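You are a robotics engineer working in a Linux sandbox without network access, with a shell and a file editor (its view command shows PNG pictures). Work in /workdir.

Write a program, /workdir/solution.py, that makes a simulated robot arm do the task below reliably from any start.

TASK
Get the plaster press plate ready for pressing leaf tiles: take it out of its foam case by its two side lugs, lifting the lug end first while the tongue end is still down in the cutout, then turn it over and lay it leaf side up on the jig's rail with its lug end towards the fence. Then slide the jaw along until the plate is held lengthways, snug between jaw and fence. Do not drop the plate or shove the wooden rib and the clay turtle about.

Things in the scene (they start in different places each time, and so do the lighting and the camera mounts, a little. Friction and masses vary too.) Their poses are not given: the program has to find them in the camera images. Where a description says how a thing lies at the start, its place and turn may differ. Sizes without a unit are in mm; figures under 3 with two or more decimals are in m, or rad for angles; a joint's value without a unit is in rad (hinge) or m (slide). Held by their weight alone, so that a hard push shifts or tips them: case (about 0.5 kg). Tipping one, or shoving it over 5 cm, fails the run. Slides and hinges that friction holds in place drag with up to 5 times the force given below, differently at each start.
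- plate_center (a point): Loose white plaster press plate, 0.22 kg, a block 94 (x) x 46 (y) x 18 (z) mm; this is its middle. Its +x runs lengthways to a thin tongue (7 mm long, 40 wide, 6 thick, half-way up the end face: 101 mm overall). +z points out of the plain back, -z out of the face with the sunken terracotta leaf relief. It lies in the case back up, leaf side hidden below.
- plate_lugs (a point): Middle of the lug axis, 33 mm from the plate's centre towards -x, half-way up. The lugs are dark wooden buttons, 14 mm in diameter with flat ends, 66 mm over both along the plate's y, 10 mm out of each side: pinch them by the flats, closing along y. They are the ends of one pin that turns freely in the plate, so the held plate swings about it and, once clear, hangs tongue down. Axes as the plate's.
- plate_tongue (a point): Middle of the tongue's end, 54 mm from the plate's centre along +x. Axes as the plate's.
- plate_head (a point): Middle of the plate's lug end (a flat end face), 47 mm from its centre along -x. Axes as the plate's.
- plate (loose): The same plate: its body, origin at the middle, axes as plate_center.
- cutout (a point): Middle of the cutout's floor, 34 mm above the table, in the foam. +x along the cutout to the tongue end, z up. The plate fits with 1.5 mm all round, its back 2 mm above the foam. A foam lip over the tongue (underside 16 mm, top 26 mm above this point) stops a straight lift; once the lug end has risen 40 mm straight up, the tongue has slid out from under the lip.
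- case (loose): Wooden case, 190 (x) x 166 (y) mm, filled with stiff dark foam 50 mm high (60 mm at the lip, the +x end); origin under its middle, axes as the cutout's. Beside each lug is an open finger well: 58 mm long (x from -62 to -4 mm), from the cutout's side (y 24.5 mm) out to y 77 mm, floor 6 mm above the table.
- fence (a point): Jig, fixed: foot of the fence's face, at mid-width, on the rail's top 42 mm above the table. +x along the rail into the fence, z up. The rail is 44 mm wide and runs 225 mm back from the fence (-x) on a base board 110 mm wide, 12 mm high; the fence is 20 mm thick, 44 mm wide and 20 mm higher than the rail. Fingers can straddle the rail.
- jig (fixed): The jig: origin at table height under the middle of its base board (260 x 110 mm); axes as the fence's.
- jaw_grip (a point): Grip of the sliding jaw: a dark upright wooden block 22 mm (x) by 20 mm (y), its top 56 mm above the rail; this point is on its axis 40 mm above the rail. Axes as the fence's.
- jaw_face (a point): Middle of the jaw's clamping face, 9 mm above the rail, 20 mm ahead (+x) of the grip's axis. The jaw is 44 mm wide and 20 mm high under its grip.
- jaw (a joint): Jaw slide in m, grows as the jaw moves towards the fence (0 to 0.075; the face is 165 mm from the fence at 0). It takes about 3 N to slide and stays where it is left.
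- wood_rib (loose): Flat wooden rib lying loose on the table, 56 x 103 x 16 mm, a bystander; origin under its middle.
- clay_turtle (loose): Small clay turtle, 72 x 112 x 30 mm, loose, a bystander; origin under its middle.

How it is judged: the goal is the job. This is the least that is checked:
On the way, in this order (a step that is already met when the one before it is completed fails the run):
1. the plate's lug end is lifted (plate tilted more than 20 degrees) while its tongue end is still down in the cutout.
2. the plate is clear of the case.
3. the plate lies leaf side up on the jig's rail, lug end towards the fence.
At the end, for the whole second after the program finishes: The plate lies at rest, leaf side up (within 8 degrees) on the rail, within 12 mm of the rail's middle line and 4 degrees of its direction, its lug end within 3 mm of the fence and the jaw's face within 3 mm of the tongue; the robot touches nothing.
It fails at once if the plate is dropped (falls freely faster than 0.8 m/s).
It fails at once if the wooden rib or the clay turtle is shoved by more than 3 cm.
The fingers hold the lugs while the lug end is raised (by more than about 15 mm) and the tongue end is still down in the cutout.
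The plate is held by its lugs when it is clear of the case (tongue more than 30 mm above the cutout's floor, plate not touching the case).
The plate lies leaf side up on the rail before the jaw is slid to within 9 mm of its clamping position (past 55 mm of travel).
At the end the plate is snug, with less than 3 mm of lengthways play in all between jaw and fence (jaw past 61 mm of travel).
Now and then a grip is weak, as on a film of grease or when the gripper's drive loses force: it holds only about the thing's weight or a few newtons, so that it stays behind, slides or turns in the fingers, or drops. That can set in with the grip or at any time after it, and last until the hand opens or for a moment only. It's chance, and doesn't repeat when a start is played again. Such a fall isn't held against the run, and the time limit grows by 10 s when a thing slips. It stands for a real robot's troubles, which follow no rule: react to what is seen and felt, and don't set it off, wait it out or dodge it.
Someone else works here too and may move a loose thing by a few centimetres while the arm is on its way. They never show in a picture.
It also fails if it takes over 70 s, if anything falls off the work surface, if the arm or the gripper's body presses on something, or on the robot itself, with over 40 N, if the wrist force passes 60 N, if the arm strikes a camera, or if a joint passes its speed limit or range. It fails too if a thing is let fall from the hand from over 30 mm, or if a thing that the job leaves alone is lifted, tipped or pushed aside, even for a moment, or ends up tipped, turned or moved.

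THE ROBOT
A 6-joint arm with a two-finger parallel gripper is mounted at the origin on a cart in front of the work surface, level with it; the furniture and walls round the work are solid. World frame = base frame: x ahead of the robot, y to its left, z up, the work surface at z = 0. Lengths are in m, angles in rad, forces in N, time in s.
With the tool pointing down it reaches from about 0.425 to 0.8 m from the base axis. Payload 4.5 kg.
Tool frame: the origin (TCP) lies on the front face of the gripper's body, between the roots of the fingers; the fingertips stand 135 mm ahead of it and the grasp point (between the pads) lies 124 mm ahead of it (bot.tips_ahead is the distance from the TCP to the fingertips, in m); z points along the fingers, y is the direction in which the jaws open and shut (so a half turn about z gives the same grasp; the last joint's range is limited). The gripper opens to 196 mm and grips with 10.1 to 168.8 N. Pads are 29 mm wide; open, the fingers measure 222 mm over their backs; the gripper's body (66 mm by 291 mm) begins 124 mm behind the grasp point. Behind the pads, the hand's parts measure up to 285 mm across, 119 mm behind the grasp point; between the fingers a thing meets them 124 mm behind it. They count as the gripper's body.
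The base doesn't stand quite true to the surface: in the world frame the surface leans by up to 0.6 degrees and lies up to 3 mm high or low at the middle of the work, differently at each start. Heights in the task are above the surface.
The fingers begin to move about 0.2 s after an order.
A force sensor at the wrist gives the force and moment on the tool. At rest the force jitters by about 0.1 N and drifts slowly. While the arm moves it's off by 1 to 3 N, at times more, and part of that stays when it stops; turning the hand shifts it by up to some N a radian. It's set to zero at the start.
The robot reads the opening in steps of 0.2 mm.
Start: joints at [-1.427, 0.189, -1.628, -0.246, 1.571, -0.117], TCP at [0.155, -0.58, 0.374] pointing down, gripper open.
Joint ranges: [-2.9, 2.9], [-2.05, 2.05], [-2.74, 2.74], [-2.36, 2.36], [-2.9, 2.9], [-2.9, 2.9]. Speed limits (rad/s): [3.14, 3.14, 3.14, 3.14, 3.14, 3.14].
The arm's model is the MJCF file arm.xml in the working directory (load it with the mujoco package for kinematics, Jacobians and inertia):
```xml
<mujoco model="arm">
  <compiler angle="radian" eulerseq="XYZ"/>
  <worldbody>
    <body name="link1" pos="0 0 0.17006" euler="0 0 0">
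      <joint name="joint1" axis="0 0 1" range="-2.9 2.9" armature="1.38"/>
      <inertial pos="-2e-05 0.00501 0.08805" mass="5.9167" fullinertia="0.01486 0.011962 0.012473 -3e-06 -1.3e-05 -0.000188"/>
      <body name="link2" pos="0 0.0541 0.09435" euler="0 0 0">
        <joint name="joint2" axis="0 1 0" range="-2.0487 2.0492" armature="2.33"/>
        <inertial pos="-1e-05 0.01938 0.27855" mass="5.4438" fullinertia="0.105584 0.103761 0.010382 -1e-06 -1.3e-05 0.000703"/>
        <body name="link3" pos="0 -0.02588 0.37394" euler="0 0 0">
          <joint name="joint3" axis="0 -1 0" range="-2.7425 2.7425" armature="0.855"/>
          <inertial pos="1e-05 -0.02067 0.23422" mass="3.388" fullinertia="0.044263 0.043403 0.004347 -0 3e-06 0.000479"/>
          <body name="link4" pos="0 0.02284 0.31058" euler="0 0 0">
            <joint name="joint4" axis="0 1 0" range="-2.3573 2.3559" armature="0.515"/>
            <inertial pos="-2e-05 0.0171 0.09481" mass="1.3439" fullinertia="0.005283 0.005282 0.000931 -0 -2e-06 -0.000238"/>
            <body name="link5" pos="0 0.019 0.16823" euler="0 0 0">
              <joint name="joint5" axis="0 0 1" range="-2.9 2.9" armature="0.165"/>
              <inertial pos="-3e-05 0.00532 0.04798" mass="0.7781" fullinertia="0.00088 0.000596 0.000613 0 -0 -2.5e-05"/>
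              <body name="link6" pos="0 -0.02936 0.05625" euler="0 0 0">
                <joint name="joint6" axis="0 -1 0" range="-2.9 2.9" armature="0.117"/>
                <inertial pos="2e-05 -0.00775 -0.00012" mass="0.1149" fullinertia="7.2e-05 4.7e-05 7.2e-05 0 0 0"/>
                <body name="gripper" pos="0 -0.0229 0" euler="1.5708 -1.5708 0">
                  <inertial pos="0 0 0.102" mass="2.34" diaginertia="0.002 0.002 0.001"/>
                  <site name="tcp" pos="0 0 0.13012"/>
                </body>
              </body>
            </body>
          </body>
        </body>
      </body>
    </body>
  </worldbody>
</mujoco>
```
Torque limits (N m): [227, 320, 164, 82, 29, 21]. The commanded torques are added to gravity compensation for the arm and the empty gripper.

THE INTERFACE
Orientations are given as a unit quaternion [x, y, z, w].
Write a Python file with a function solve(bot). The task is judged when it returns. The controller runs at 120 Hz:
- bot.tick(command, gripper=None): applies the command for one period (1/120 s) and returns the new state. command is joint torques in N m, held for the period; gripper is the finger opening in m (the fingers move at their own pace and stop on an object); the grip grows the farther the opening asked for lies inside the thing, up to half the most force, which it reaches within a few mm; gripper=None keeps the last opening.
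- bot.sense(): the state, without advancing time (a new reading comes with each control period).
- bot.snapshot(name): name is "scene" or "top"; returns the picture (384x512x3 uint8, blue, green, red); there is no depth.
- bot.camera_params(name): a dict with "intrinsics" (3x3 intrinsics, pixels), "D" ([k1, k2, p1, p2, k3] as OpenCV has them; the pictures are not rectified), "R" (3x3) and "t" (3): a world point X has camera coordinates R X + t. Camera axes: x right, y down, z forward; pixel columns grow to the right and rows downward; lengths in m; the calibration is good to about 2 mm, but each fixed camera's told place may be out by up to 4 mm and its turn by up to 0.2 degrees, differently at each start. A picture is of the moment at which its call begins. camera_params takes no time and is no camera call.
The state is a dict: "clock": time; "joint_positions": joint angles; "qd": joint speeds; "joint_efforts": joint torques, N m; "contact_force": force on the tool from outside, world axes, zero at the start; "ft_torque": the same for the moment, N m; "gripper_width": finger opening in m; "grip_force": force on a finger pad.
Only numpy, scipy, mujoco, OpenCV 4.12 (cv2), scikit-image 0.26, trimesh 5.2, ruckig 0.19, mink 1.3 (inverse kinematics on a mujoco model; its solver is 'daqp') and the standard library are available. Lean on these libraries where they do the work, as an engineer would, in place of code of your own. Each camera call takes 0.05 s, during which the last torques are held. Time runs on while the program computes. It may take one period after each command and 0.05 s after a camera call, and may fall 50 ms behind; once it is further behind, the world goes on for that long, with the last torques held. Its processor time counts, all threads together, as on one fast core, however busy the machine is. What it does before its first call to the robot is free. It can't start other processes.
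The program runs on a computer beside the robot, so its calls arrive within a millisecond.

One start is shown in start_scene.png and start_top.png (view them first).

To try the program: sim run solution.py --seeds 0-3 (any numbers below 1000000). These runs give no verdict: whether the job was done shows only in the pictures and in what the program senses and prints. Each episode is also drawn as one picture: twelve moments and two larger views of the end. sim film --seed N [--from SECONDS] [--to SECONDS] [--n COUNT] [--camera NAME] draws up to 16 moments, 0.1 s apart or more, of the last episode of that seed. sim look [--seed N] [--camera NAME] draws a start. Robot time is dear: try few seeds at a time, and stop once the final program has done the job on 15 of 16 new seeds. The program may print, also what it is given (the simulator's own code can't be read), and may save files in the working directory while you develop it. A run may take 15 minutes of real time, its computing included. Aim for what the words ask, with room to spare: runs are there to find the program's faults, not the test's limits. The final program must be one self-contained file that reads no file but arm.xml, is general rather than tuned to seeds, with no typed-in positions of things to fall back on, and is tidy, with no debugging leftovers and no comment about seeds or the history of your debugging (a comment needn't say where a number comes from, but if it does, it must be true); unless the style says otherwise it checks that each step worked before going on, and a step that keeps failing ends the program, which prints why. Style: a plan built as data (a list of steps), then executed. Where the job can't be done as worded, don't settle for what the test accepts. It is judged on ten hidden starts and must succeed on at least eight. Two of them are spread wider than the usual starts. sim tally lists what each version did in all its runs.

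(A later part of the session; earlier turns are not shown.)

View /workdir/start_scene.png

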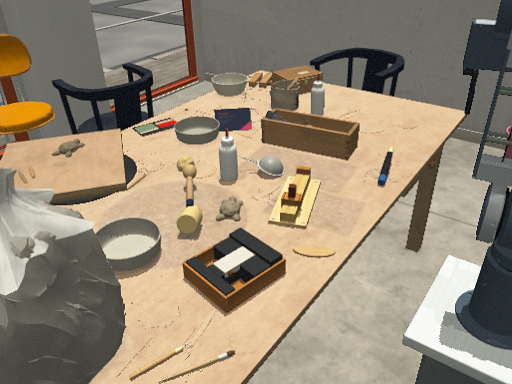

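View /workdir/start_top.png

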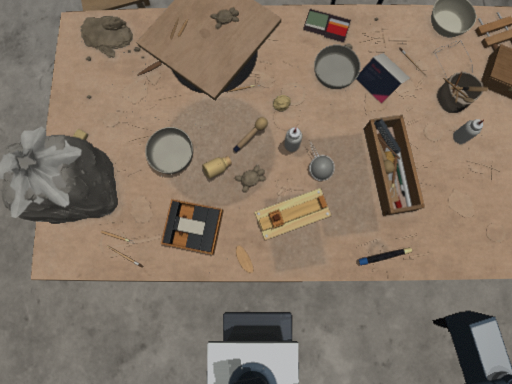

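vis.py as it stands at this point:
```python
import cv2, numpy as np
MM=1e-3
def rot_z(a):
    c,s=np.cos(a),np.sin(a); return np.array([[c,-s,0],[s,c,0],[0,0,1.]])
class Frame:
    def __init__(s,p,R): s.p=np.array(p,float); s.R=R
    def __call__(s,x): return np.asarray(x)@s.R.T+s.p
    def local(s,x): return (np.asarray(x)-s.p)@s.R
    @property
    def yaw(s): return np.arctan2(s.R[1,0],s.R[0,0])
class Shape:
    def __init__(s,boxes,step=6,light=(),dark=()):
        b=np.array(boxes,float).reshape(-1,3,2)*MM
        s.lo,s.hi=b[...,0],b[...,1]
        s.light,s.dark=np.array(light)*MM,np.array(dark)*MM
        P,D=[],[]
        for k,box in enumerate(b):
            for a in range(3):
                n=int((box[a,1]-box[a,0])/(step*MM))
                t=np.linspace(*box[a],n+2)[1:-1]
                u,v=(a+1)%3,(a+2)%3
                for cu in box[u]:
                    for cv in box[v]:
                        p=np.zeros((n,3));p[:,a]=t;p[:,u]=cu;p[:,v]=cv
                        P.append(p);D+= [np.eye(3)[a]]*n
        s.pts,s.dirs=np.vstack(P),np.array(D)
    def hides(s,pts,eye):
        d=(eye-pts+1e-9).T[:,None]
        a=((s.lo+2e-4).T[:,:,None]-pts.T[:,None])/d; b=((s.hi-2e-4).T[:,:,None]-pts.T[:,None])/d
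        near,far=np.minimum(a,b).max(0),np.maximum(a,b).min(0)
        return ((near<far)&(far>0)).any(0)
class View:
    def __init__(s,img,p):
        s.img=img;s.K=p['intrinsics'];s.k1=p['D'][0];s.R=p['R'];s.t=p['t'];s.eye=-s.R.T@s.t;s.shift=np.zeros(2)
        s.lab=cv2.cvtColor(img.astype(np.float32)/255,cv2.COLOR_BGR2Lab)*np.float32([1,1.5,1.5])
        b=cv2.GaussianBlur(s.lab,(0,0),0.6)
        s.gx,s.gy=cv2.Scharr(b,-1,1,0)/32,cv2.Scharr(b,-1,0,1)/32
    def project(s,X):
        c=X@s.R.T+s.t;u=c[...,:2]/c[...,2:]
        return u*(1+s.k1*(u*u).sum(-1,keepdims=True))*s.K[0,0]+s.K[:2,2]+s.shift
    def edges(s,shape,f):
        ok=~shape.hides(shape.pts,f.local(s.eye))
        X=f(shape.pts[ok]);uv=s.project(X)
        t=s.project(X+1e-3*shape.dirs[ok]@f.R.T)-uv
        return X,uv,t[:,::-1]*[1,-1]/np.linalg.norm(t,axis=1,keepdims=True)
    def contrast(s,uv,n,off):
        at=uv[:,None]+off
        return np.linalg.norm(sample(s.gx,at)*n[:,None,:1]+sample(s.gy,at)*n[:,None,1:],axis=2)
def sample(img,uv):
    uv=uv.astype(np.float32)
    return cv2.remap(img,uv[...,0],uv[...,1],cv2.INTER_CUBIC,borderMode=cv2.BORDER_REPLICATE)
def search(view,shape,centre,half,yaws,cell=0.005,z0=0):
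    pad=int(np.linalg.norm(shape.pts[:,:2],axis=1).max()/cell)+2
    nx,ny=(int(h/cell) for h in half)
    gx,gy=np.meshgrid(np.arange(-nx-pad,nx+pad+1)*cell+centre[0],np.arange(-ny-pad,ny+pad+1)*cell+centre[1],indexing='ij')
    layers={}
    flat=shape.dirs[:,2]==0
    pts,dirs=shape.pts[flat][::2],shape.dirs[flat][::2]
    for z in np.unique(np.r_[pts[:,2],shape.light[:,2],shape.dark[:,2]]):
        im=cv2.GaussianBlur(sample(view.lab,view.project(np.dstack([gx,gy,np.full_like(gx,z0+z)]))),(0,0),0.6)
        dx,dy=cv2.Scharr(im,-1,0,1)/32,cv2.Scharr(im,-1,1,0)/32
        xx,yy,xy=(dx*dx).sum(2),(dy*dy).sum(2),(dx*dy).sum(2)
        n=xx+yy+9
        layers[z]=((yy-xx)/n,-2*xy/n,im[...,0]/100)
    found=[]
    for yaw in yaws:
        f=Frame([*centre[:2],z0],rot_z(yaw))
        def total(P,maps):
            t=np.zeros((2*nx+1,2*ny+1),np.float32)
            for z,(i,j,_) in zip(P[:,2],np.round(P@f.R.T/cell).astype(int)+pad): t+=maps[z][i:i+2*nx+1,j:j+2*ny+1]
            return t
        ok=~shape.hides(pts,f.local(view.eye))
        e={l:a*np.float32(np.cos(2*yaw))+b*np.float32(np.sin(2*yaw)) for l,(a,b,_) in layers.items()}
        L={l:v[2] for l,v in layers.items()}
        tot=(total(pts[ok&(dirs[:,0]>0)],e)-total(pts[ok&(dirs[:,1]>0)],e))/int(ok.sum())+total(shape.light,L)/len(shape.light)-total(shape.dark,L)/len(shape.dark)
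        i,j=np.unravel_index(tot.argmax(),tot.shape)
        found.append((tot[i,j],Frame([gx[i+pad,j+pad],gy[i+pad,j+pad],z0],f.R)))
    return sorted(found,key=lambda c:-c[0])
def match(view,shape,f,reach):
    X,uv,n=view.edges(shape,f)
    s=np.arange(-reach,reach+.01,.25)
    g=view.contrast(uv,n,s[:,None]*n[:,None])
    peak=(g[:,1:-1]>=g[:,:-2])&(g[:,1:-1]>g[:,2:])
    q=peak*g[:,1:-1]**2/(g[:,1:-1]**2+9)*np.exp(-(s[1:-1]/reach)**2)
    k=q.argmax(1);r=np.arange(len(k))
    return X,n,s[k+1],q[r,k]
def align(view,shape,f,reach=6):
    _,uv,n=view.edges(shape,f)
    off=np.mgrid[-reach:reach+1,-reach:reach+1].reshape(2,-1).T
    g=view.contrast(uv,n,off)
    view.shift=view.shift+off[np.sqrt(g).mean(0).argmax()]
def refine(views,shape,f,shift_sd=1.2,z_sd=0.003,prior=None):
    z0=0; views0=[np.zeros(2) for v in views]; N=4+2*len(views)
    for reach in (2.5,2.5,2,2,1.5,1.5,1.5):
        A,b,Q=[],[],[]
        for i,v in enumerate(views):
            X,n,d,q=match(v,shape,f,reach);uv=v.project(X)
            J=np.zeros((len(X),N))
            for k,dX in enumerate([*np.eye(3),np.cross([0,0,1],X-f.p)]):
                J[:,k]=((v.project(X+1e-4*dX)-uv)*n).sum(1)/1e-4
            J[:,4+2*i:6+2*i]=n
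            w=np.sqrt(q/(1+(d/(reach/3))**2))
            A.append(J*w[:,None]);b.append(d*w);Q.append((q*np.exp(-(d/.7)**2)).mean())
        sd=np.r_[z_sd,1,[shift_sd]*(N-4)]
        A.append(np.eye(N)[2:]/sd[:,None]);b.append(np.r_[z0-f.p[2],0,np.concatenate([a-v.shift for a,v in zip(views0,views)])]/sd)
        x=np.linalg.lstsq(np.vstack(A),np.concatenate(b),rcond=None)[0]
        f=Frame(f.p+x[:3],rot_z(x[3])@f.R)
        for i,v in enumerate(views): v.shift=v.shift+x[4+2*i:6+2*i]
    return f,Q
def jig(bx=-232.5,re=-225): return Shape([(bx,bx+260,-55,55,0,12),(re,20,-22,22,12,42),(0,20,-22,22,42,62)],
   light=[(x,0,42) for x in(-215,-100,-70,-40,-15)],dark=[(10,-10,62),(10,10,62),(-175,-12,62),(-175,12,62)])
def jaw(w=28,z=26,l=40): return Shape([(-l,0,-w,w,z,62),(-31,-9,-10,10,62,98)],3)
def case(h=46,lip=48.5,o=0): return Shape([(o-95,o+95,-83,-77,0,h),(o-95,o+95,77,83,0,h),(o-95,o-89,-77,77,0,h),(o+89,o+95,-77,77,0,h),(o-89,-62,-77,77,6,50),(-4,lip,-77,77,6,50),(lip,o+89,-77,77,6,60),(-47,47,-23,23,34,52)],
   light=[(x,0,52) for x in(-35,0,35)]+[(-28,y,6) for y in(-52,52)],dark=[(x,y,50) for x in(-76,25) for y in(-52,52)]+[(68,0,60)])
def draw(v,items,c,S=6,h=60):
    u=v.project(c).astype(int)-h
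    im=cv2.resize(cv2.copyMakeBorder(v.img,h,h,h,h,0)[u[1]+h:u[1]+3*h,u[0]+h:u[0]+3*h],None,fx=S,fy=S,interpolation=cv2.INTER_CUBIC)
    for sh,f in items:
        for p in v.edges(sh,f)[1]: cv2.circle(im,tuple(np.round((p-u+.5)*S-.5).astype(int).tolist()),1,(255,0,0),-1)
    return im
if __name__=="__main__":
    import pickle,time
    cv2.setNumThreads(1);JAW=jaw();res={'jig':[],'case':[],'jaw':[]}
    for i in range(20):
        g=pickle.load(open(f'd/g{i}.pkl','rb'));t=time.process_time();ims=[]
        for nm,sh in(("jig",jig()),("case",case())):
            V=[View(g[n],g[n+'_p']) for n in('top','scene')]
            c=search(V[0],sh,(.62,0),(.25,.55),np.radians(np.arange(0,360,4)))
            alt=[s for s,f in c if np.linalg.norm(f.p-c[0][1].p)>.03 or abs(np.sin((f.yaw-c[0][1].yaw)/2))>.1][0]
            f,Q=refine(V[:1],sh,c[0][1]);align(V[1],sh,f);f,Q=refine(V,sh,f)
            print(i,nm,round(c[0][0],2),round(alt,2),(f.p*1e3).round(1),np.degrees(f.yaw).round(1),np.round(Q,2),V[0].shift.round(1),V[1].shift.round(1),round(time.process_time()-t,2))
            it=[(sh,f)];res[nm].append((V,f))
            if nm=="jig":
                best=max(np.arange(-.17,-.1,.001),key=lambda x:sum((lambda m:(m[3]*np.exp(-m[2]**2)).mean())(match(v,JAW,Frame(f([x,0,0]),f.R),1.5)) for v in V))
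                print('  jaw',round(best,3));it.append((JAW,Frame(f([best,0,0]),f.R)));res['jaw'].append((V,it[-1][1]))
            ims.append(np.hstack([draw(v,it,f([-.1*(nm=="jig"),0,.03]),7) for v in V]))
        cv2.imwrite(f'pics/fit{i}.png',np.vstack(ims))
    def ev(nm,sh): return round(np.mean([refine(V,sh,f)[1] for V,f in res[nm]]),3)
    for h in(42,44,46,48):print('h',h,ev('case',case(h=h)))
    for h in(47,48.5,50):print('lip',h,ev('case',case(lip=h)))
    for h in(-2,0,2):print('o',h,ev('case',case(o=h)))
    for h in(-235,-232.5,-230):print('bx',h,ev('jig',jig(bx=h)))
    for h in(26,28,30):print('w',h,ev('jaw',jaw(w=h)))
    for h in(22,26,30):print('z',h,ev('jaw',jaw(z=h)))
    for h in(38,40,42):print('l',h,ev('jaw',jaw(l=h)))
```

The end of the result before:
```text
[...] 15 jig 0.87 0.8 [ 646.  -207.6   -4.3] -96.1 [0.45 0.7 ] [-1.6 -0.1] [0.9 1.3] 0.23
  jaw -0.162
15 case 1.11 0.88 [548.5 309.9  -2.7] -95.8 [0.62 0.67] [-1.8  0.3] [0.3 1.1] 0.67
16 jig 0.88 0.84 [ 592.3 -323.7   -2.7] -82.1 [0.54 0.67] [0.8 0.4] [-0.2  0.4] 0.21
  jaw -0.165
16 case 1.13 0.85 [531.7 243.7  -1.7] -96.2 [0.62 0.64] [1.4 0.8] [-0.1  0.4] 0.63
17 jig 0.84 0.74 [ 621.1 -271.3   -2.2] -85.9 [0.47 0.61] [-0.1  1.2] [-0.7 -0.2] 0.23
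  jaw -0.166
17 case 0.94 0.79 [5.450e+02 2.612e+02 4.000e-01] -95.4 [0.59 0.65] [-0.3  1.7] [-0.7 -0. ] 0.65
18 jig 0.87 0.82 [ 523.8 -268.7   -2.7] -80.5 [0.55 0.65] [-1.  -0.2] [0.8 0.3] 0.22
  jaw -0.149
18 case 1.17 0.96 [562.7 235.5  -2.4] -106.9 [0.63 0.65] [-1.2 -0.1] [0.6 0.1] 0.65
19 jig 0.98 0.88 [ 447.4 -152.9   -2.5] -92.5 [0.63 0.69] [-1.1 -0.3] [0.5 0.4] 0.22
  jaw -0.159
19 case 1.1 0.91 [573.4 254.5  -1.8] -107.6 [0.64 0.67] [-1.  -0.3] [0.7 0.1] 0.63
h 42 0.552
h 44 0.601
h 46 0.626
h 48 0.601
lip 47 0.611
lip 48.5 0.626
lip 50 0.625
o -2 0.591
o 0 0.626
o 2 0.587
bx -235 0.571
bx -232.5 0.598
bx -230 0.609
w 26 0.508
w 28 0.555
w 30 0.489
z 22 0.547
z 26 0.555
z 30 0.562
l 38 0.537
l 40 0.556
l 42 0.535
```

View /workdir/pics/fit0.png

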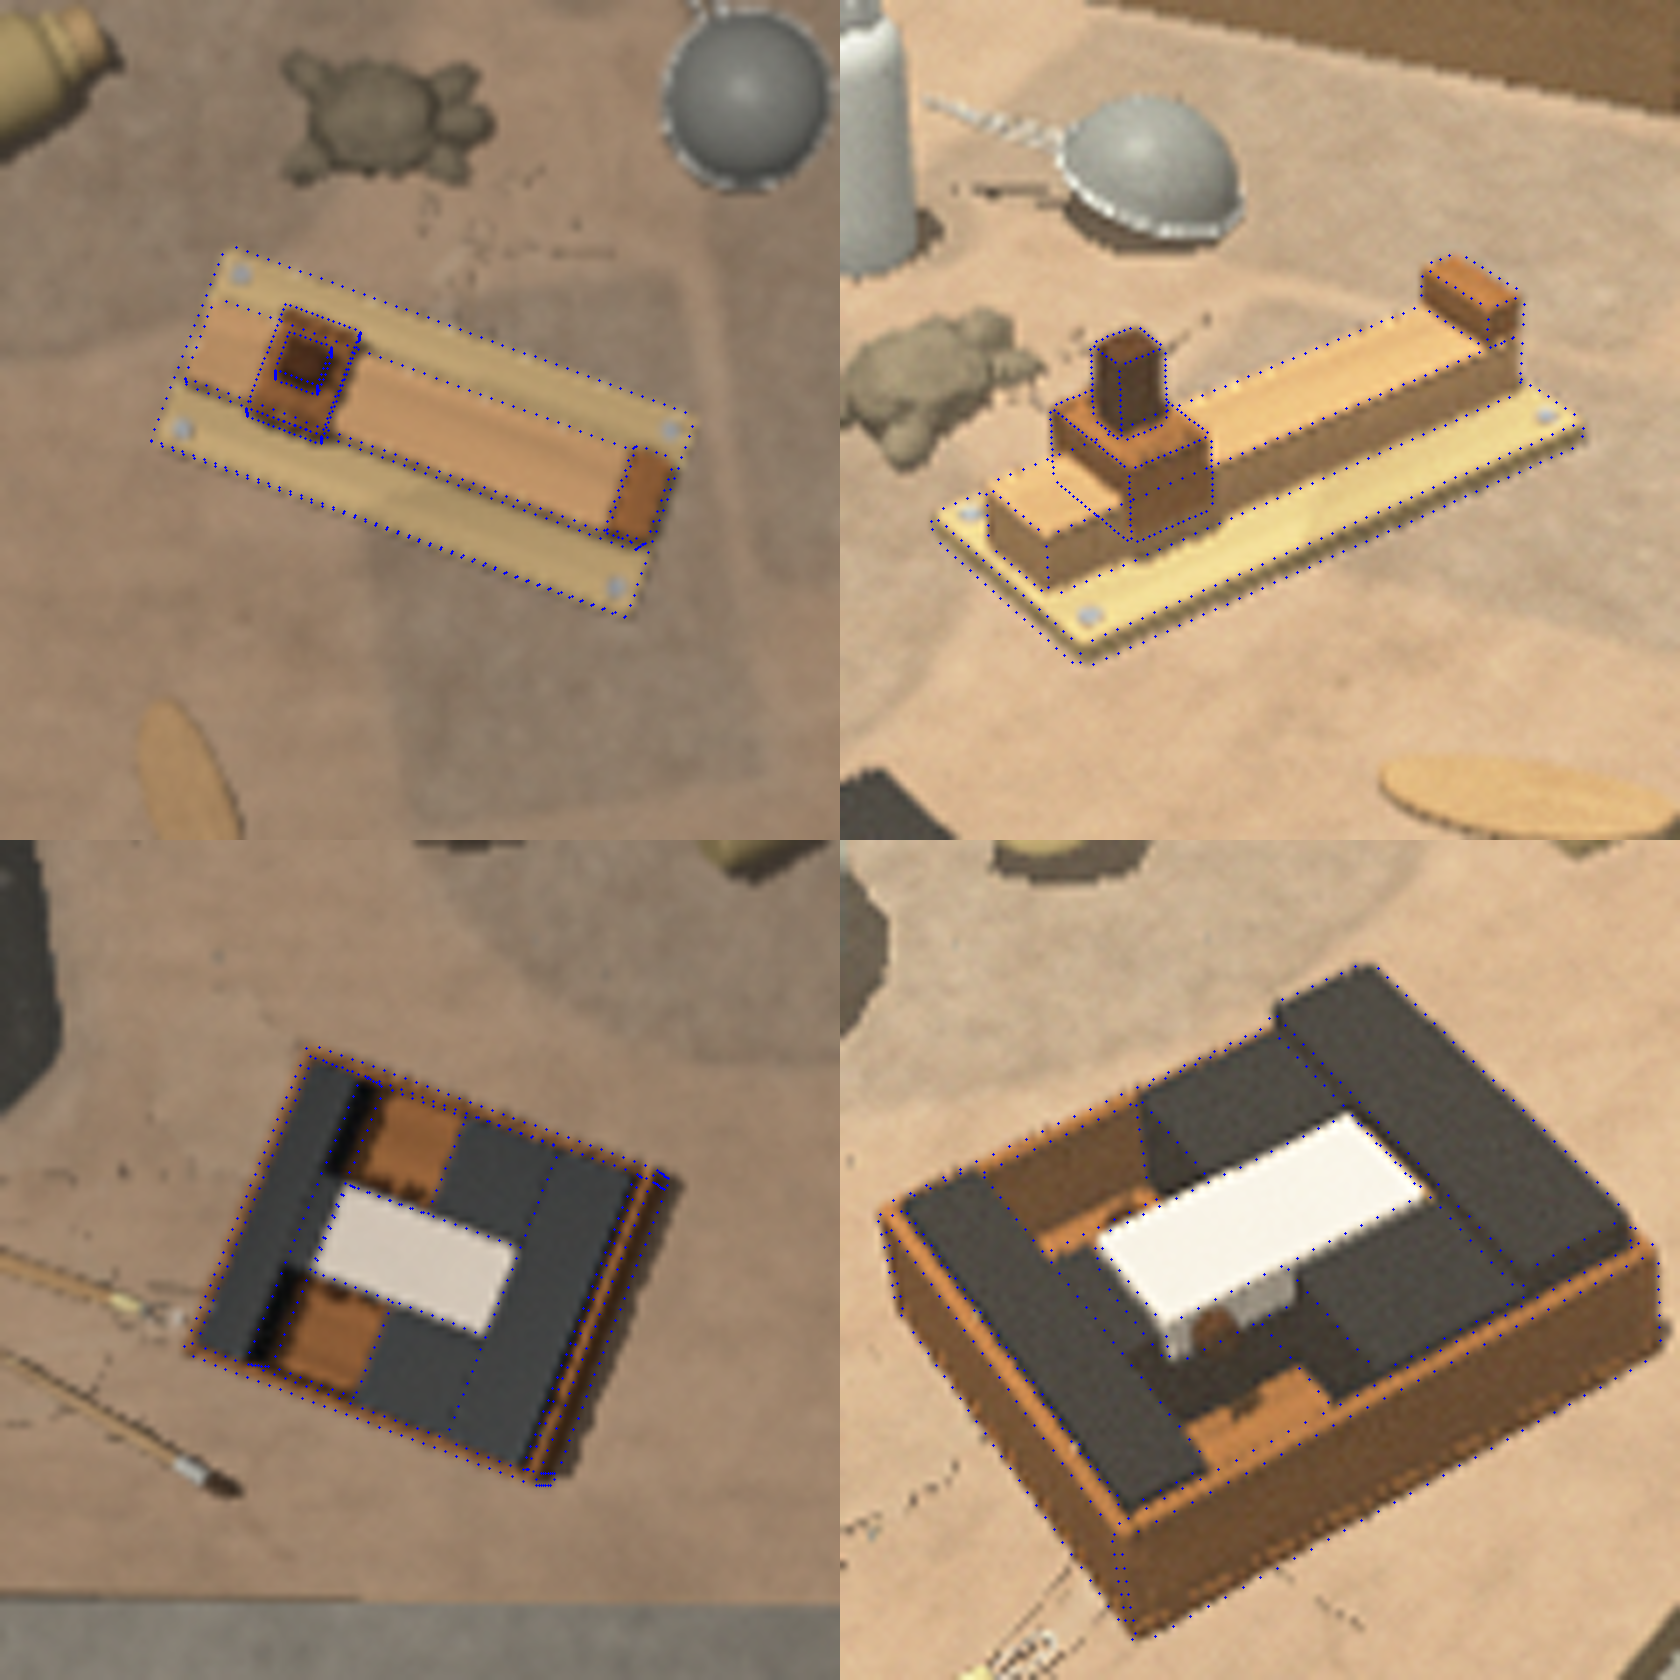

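```bash
cd /workdir; cat > t1.py <<'E'
exec(open('vis.py').read().split('if __name__')[0])
import mujoco,pickle
DT=1/120
def wrap(a): return (a+np.pi)%(2*np.pi)-np.pi
class Arm:
    def __init__(s,bot):
        s.bot=bot;s.m=mujoco.MjModel.from_xml_path('arm.xml');s.d=mujoco.MjData(s.m)
        s.log=[];s.read(bot.sense());s.ref=np.r_[s.p,np.arctan2(s.R[1,0],s.R[0,0])];s.vel=np.zeros(4);s.I=np.zeros(6);s.grip=None;s.F=s.st['contact_force'].copy()
    def read(s,st):
        s.st=st;m,d=s.m,s.d;d.qpos[:]=st['joint_positions'];d.qvel[:]=st['qd'];mujoco.mj_forward(m,d)
        s.R=d.site_xmat[0].reshape(3,3).copy();s.p=d.site_xpos[0]+.124*s.R[:,2]
    def step(s,ref):
        m,d=s.m,s.d
        vel=(ref-s.ref)/DT;acc=np.clip((vel-s.vel)/DT,-5,5)
        J=np.zeros((6,6));mujoco.mj_jac(m,d,J[:3],J[3:],s.p,m.site_bodyid[0])
        Jd=np.zeros((6,6));mujoco.mj_jacDot(m,d,Jd[:3],Jd[3:],s.p,m.site_bodyid[0])
        Rd=rot_z(s.ref[3])@np.diag([1.,-1,-1])
        e=np.r_[s.ref[:3]-s.p,cv2.Rodrigues(Rd@s.R.T)[0].ravel()]
        six=lambda v:np.r_[v[:3],0,0,v[3]]
        s.I=np.clip(s.I+e*DT*6000,-8,8)
        a=six(acc)+900*e+55*(six(vel)-J@d.qvel)+s.I-Jd@d.qvel
        qa=np.linalg.solve(J,a);tau=np.zeros(6);mujoco.mj_mulM(m,d,tau,qa)
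        s.ref,s.vel=ref.copy(),vel
        tau+=d.qfrc_bias
        s.read(s.bot.tick(tau,s.grip));s.F+=.3*(s.st['contact_force']-s.F)
        s.log.append(np.r_[s.st['clock'],s.ref,e,s.st['contact_force'],s.st['gripper_width'],s.st['grip_force'],tau,d.qvel,d.qpos,s.st['ft_torque']])
    def wait(s,T):
        for _ in range(int(T/DT)): s.step(s.ref)
    def follow(s,path,T):
        for u in np.linspace(0,1,int(T/DT)+1)[1:]: s.step(path(u**3*(10-15*u+6*u*u)))
    def line(s,p,T,yaw=None):
        a=s.ref.copy();b=np.r_[p,a[3] if yaw is None else yaw];s.follow(lambda u:a+(b-a)*u,T)
    def swing(s,p,yaw,T):
        cyl=lambda r:np.r_[np.hypot(*r[:2]),np.arctan2(r[1],r[0]),r[2:]]
        a,b=cyl(s.ref),cyl(np.r_[p,yaw])
        def path(u):
            c=a+(b-a)*u;return np.r_[c[0]*np.cos(c[1]),c[0]*np.sin(c[1]),c[2:]]
        s.follow(path,T)
    def probe(s,d,L,v,Fm):
        s.wait(.15);F0=s.F.copy();a=s.ref.copy();x=0;t=0
        while x<L:
            t+=DT;x+=v*min(1,t/.2)*DT;s.step(a+np.r_[d*x,0])
            if -(s.F-F0)@d>Fm: return True
        return False
def solve(bot):
    cv2.setNumThreads(1)
    arm=Arm(bot);arm.m.opt.gravity[:]=0;arm.read(arm.st);print(arm.ref,arm.R)
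    snaps=[]
    def snap(): 
        snaps.append({**{n:bot.snapshot(n) for n in('top','scene')},**{n+'_p':bot.camera_params(n) for n in('top','scene')},'q':arm.d.qpos.copy()});arm.read(bot.sense());arm.wait(.1)
    snap();g=snaps[0];F={}
    for nm,sh in(("jig",jig(-230)),("case",case())):
        V=[View(g[n],g[n+'_p']) for n in('top','scene')]
        c=search(V[0],sh,(.62,0),(.25,.55),np.radians(np.arange(0,360,4)))
        f,Q=refine(V[:1],sh,c[0][1]);align(V[1],sh,f);F[nm],Q=refine(V,sh,f);print(nm,F[nm].p,F[nm].yaw,bot.sense()['clock'])
        if nm=='jig': f=F[nm];JAW=jaw();jx=max(np.arange(-.17,-.1,.001),key=lambda x:sum((lambda m:(m[3]*np.exp(-m[2]**2)).mean())(match(v,JAW,Frame(f([x,0,0]),f.R),1.5)) for v in V))
    arm.read(bot.sense());print('drift',arm.p-arm.ref[:3]);arm.ref[:3]=arm.p
    C,G=F['case'],F['jig'];Z=np.array([0,0,1.])
    try:
        yaw=C.yaw+np.pi*np.round((arm.ref[3]+1.8-C.yaw)/np.pi);off=yaw-C.yaw
        arm.grip=.097
        arm.swing(C([-.033,0,.2]),yaw,2.5);arm.line(C([-.033,0,.09]),.8);arm.wait(.2);snap()
        print('hit',arm.probe(-Z,.05,.05,8),arm.d.qpos);arm.wait(.2)
        F0=arm.F.copy();y=C.R[:,1];a=arm.ref.copy()
        for w in np.r_[np.linspace(.085,.058,120),[.058]*50]:
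            arm.grip=w;f=(arm.F-F0)@y;f-=np.clip(f,-.5,.5);arm.step(arm.ref+np.r_[y*np.clip(f*.002,-.02,.02)*DT,0])
        print('moved',(arm.ref-a)[:3]@y,arm.st['gripper_width'],arm.st['grip_force']);snap()
        a=arm.ref.copy()
        def lift(u):
            z=.09*u; s=np.clip((z-.04)/.045,0,1)
            return a+np.r_[C.R[:,0]*.035*s*s*(3-2*s)+Z*z,0]
        arm.follow(lift,2);arm.line([*arm.ref[:2],.21],.9);snap();arm.wait(.3);snap()
        x0=jx+.025
        arm.swing(G([x0,0,.21]),G.yaw+off,2);arm.line(G([x0,0,.042+.087+.008]),.9);snap()
        print('touch',arm.probe(-Z,.025,.012,3),G.local(arm.p),arm.st['clock'])
        a=np.r_[arm.p,arm.ref[3]];arm.line(arm.p,.1);D=-.026-x0-.087;print('drag',D)
        def lay(u):
            th=np.pi/2*(1-u);h=max(.087*np.sin(th)+.003*np.cos(th),.08*np.sin(th)+.009*np.cos(th))
            return a+np.r_[G.R[:,0]*(.087*np.cos(th)+D*u)+Z*(h-.087+.001*u),0]
        arm.follow(lay,2.5);snap()
        print('fence',arm.probe(G.R[:,0],.025,.015,5),G.local(arm.p));arm.line(arm.p-.001*G.R[:,0],.2)
        print('down',arm.probe(-Z,.01,.01,3),G.local(arm.p));arm.line(arm.p,.1)
        arm.grip=.097;arm.wait(.7);arm.line([*arm.ref[:2],.16],.8);arm.grip=0;snap()
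        arm.line(G([jx-.031-.0145-.015,0,.16]),1.2);snap();print(arm.probe(-Z,.073,.06,8));snap()
        print('jaw',arm.probe(G.R[:,0],.1,.03,25),G.local(arm.p),arm.st['clock']);snap()
        arm.line(arm.p-.01*G.R[:,0],.4);arm.line([*arm.ref[:2],.2],.8);arm.swing([.155,-.58,.25],arm.log[0][4],1.5);snap()
    finally: pickle.dump((np.array(arm.log),snaps),open('log.pkl','wb'))
E
sim run t1.py --seeds 0
cat > pl.py <<'E'
import pickle,numpy as np,cv2,sys
L,S=pickle.load(open(sys.argv[1] if len(sys.argv)>1 else 'log.pkl','rb'))
def plot(Y,name,W=1800,H=230):
    im=np.full((H,W,3),255,np.uint8);lo,hi=Y.min(),Y.max();t=(L[:,0]-L[0,0])/(L[-1,0]-L[0,0])*W
    for k in range(int(L[0,0])+1,int(L[-1,0])+1):
        x=int((k-L[0,0])/(L[-1,0]-L[0,0])*W);cv2.line(im,(x,0),(x,H),(225,)*3);cv2.putText(im,str(k),(x,H-3),0,.4,(0,0,0))
    y0=int(H-5-(0-lo)/(hi-lo)*(H-10));cv2.line(im,(0,y0),(W,y0),(200,)*3)
    for y,c in zip(Y.T,[(0,0,255),(0,160,0),(255,0,0),(0,0,0),(200,0,200),(0,180,180)]): cv2.polylines(im,[np.c_[t,H-5-(y-lo)/(hi-lo)*(H-10)].astype(np.int32)],False,c)
    cv2.putText(im,f'{name} {lo:.3g}..{hi:.3g}',(5,15),0,.6,(0,0,0));return im
cv2.imwrite('z.png',np.vstack([plot(L[:,1:4],'ref'),plot(L[:,5:8]*1e3,'e mm'),plot(L[:,8:11]*1e3,'e mrad'),plot(L[:,11:14],'F'),plot(np.c_[L[:,14]*1e3,L[:,15]],'grip'),plot(L[:,16:22],'tau')]))
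E
python pl.py
```

View /workdir/z.png

```text
seed 0: stopped at 4.42 s: the force at the wrist passed 60 N (4.42 s, 0.71 s of it while the program computed)
  peaks (forces smoothed over 0.04 s; joint_speed as a share of its limit): {'wrist_N': 62.45, 'joint_speed': 0.45}
  printed:
    [ 0.15466196 -0.57930096  0.24893946 -1.30997207] [[ 2.57876700e-01 -9.66177809e-01 -2.20437806e-04]
     [-9.66176548e-01 -2.57876722e-01  1.57291589e-03]
     [-1.57656221e-03 -1.92636520e-04 -9.99998739e-01]]
    jig [ 0.56430484 -0.1874529  -0.00254775] -1.9248257380740674 0.525
    case [0.52931714 0.30152217 0.00081937] -1.9111440501814232 0.9083
    drift [ 8.36781957e-05 -5.98010754e-04  1.52930069e-02]
seed 0 drawn, picture: /workdir/pics/film_21_0.png
1 run
```

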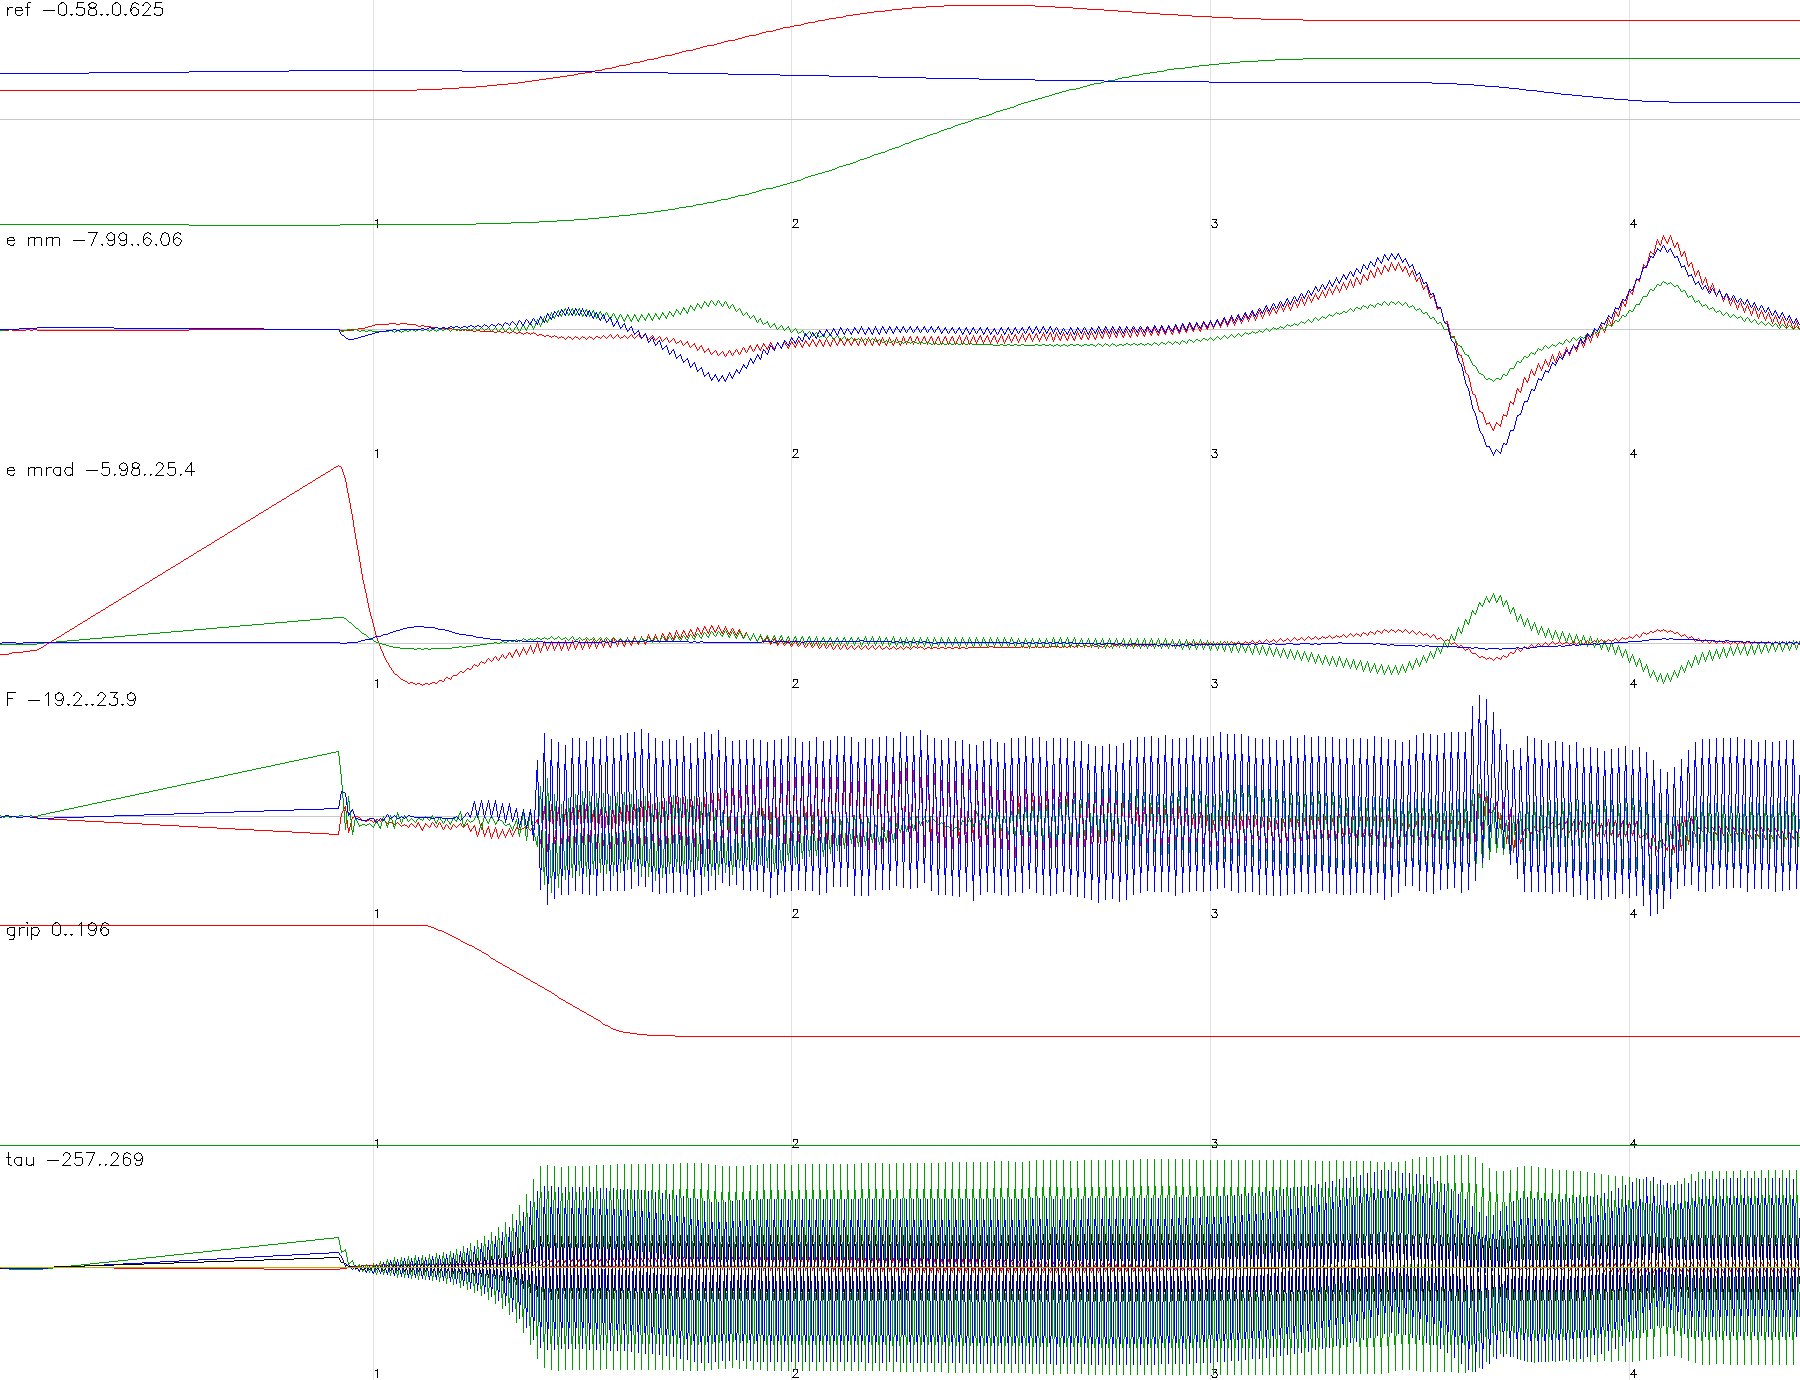

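```bash
cd /workdir; cat > id.py <<'E'
import pickle,numpy as np,mujoco
np.set_printoptions(precision=3,suppress=True,linewidth=170)
L,S=pickle.load(open('log.pkl','rb'))
tau,qd,q=L[:,16:22],L[:,22:28],L[:,28:34]
k=np.searchsorted(L[:,0],1.2)
print(np.c_[L[:,0],tau[:,1:4],qd[:,1:4],np.r_[np.zeros((1,3)),np.diff(q[:,1:4],axis=0)*120]][k:k+25])
m=mujoco.MjModel.from_xml_path('arm.xml');d=mujoco.MjData(m);d.qpos[:]=q[k];mujoco.mj_forward(m,d);M=np.zeros((6,6))
for i in range(6): mujoco.mj_mulM(m,d,M[i],np.eye(6)[i])
print(M, np.linalg.eigvals(M/m.dof_armature[:,None]))
print(np.c_[L[:,0],tau,qd][:14])
E
python id.py
```

```text
[[   1.2     43.777  -38.282   13.561    0.089   -0.275    0.079    0.006   -0.03    -0.114]
 [   1.208  -46.801   39.053  -15.367   -0.097    0.188   -0.247   -0.007   -0.068   -0.037]
 [   1.217   50.189  -43.185   15.425    0.104   -0.308    0.099    0.012   -0.035   -0.123]
 [   1.225  -53.735   45.01   -17.519   -0.107    0.223   -0.276   -0.009   -0.072   -0.041]
 [   1.233   57.023  -49.207   17.882    0.118   -0.344    0.121    0.011   -0.025   -0.125]
 [   1.242  -60.148   51.124  -19.688   -0.12     0.26    -0.3     -0.008   -0.078   -0.043]
 [   1.25    65.085  -55.581   20.343    0.133   -0.376    0.143    0.01    -0.029   -0.126]
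 [   1.258  -66.61    57.123  -21.791   -0.134    0.297   -0.322    0.001   -0.078   -0.037]
 [   1.267   73.004  -61.781   22.687    0.157   -0.412    0.171    0.009   -0.033   -0.126]
 [   1.275  -75.75    64.599  -24.489   -0.149    0.344   -0.35     0.001   -0.07    -0.03 ]
 [   1.283   82.896  -69.559   25.569    0.181   -0.455    0.204    0.025   -0.027   -0.134]
 [   1.292  -86.048   73.186  -27.632   -0.169    0.401   -0.382    0.003   -0.075   -0.019]
 [   1.3     94.626  -78.815   28.975    0.211   -0.509    0.243    0.023   -0.013   -0.14 ]
 [   1.308  -98.159   83.543  -31.414   -0.19     0.469   -0.429    0.012   -0.076   -0.017]
 [   1.317  108.184  -90.145   33.342    0.247   -0.573    0.292    0.03    -0.004   -0.145]
 [   1.325 -113.266   95.995  -36.065   -0.219    0.554   -0.479    0.008   -0.079    0.003]
 [   1.333  126.063 -104.48    38.483    0.291   -0.657    0.353    0.041    0.014   -0.159]
 [   1.342 -131.556  111.759  -41.989   -0.253    0.656   -0.55     0.011   -0.085    0.011]
 [   1.35   148.071 -122.284   45.136    0.346   -0.768    0.428    0.053    0.026   -0.181]
 [   1.358 -154.777  132.085  -49.517   -0.295    0.785   -0.641    0.019   -0.089    0.026]
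 [   1.367  175.048 -144.54    53.452    0.417   -0.903    0.521    0.071    0.044   -0.195]
 [   1.375 -184.103  157.001  -58.923   -0.353    0.944   -0.758    0.015   -0.098    0.033]
 [   1.383  211.098 -172.919   64.074    0.508   -1.025    0.65     0.095    0.073   -0.212]
 [   1.392 -218.512  182.637  -69.993   -0.409    1.029   -0.905    0.03    -0.109    0.02 ]
 [   1.4    240.247 -192.618   73.91     0.567   -1.05     0.734    0.099    0.068   -0.211]]
[[ 3.265 -0.189 -0.046  0.026  0.216 -0.001]
 [-0.189  5.263 -1.38   0.44  -0.     0.   ]
 [-0.046 -1.38   2.321 -0.516  0.     0.   ]
 [ 0.026  0.44  -0.516  0.751 -0.    -0.   ]
 [ 0.216 -0.     0.    -0.     0.224  0.   ]
 [-0.001  0.     0.    -0.     0.     0.118]] [3.807 2.55  1.537 1.177 1.009 1.082]
[[ 0.108  0.272 -3.639 -2.329 -1.409 -0.005 -0.002 -0.002 -0.001 -0.002 -0.006 -0.    -0.   ]
 [ 0.117  0.471 -3.211 -2.629 -1.261  0.019 -0.005 -0.001 -0.002 -0.007 -0.013 -0.002 -0.001]
 [ 0.125  0.271 -3.301 -2.375 -1.085  0.028 -0.004  0.001  0.001 -0.007 -0.016  0.001 -0.001]
 [ 0.133  0.147 -4.472 -2.333 -1.042 -0.023  0.003  0.001 -0.001 -0.011 -0.019  0.001  0.   ]
 [ 0.142  0.016 -3.964 -2.137 -0.97  -0.024 -0.007  0.002  0.    -0.009 -0.021 -0.    -0.001]
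 [ 0.15  -0.134 -4.607 -2.25  -0.902 -0.027  0.001 -0.001  0.    -0.011 -0.019 -0.001 -0.001]
 [ 0.158  0.381 -5.144 -1.927 -1.024  0.017  0.004  0.002 -0.001 -0.009 -0.02  -0.     0.001]
 [ 0.167 -0.088 -4.772 -2.228 -0.906 -0.03  -0.015 -0.002 -0.001 -0.011 -0.019  0.001 -0.001]
 [ 0.175  0.667 -5.124 -1.989 -0.968  0.017  0.001  0.    -0.    -0.01  -0.02  -0.     0.   ]
 [ 0.183  0.289 -5.682 -1.981 -0.916 -0.005 -0.009 -0.001  0.    -0.011 -0.019  0.001 -0.001]
 [ 0.192  0.453 -5.802 -1.912 -0.924 -0.005  0.001  0.    -0.001 -0.013 -0.019 -0.    -0.001]
 [ 0.2    0.233 -5.974 -1.663 -0.927 -0.009 -0.002  0.001  0.001 -0.01  -0.018  0.001  0.002]
 [ 0.917 -4.197 70.862 35.355 23.442 -0.005 -0.019 -0.     0.103  0.259  0.368  0.     0.   ]
 [ 0.925 -2.33  35.173 26.41  11.824  0.013 -0.012  0.002  0.118  0.475  0.544  0.     0.001]]
```

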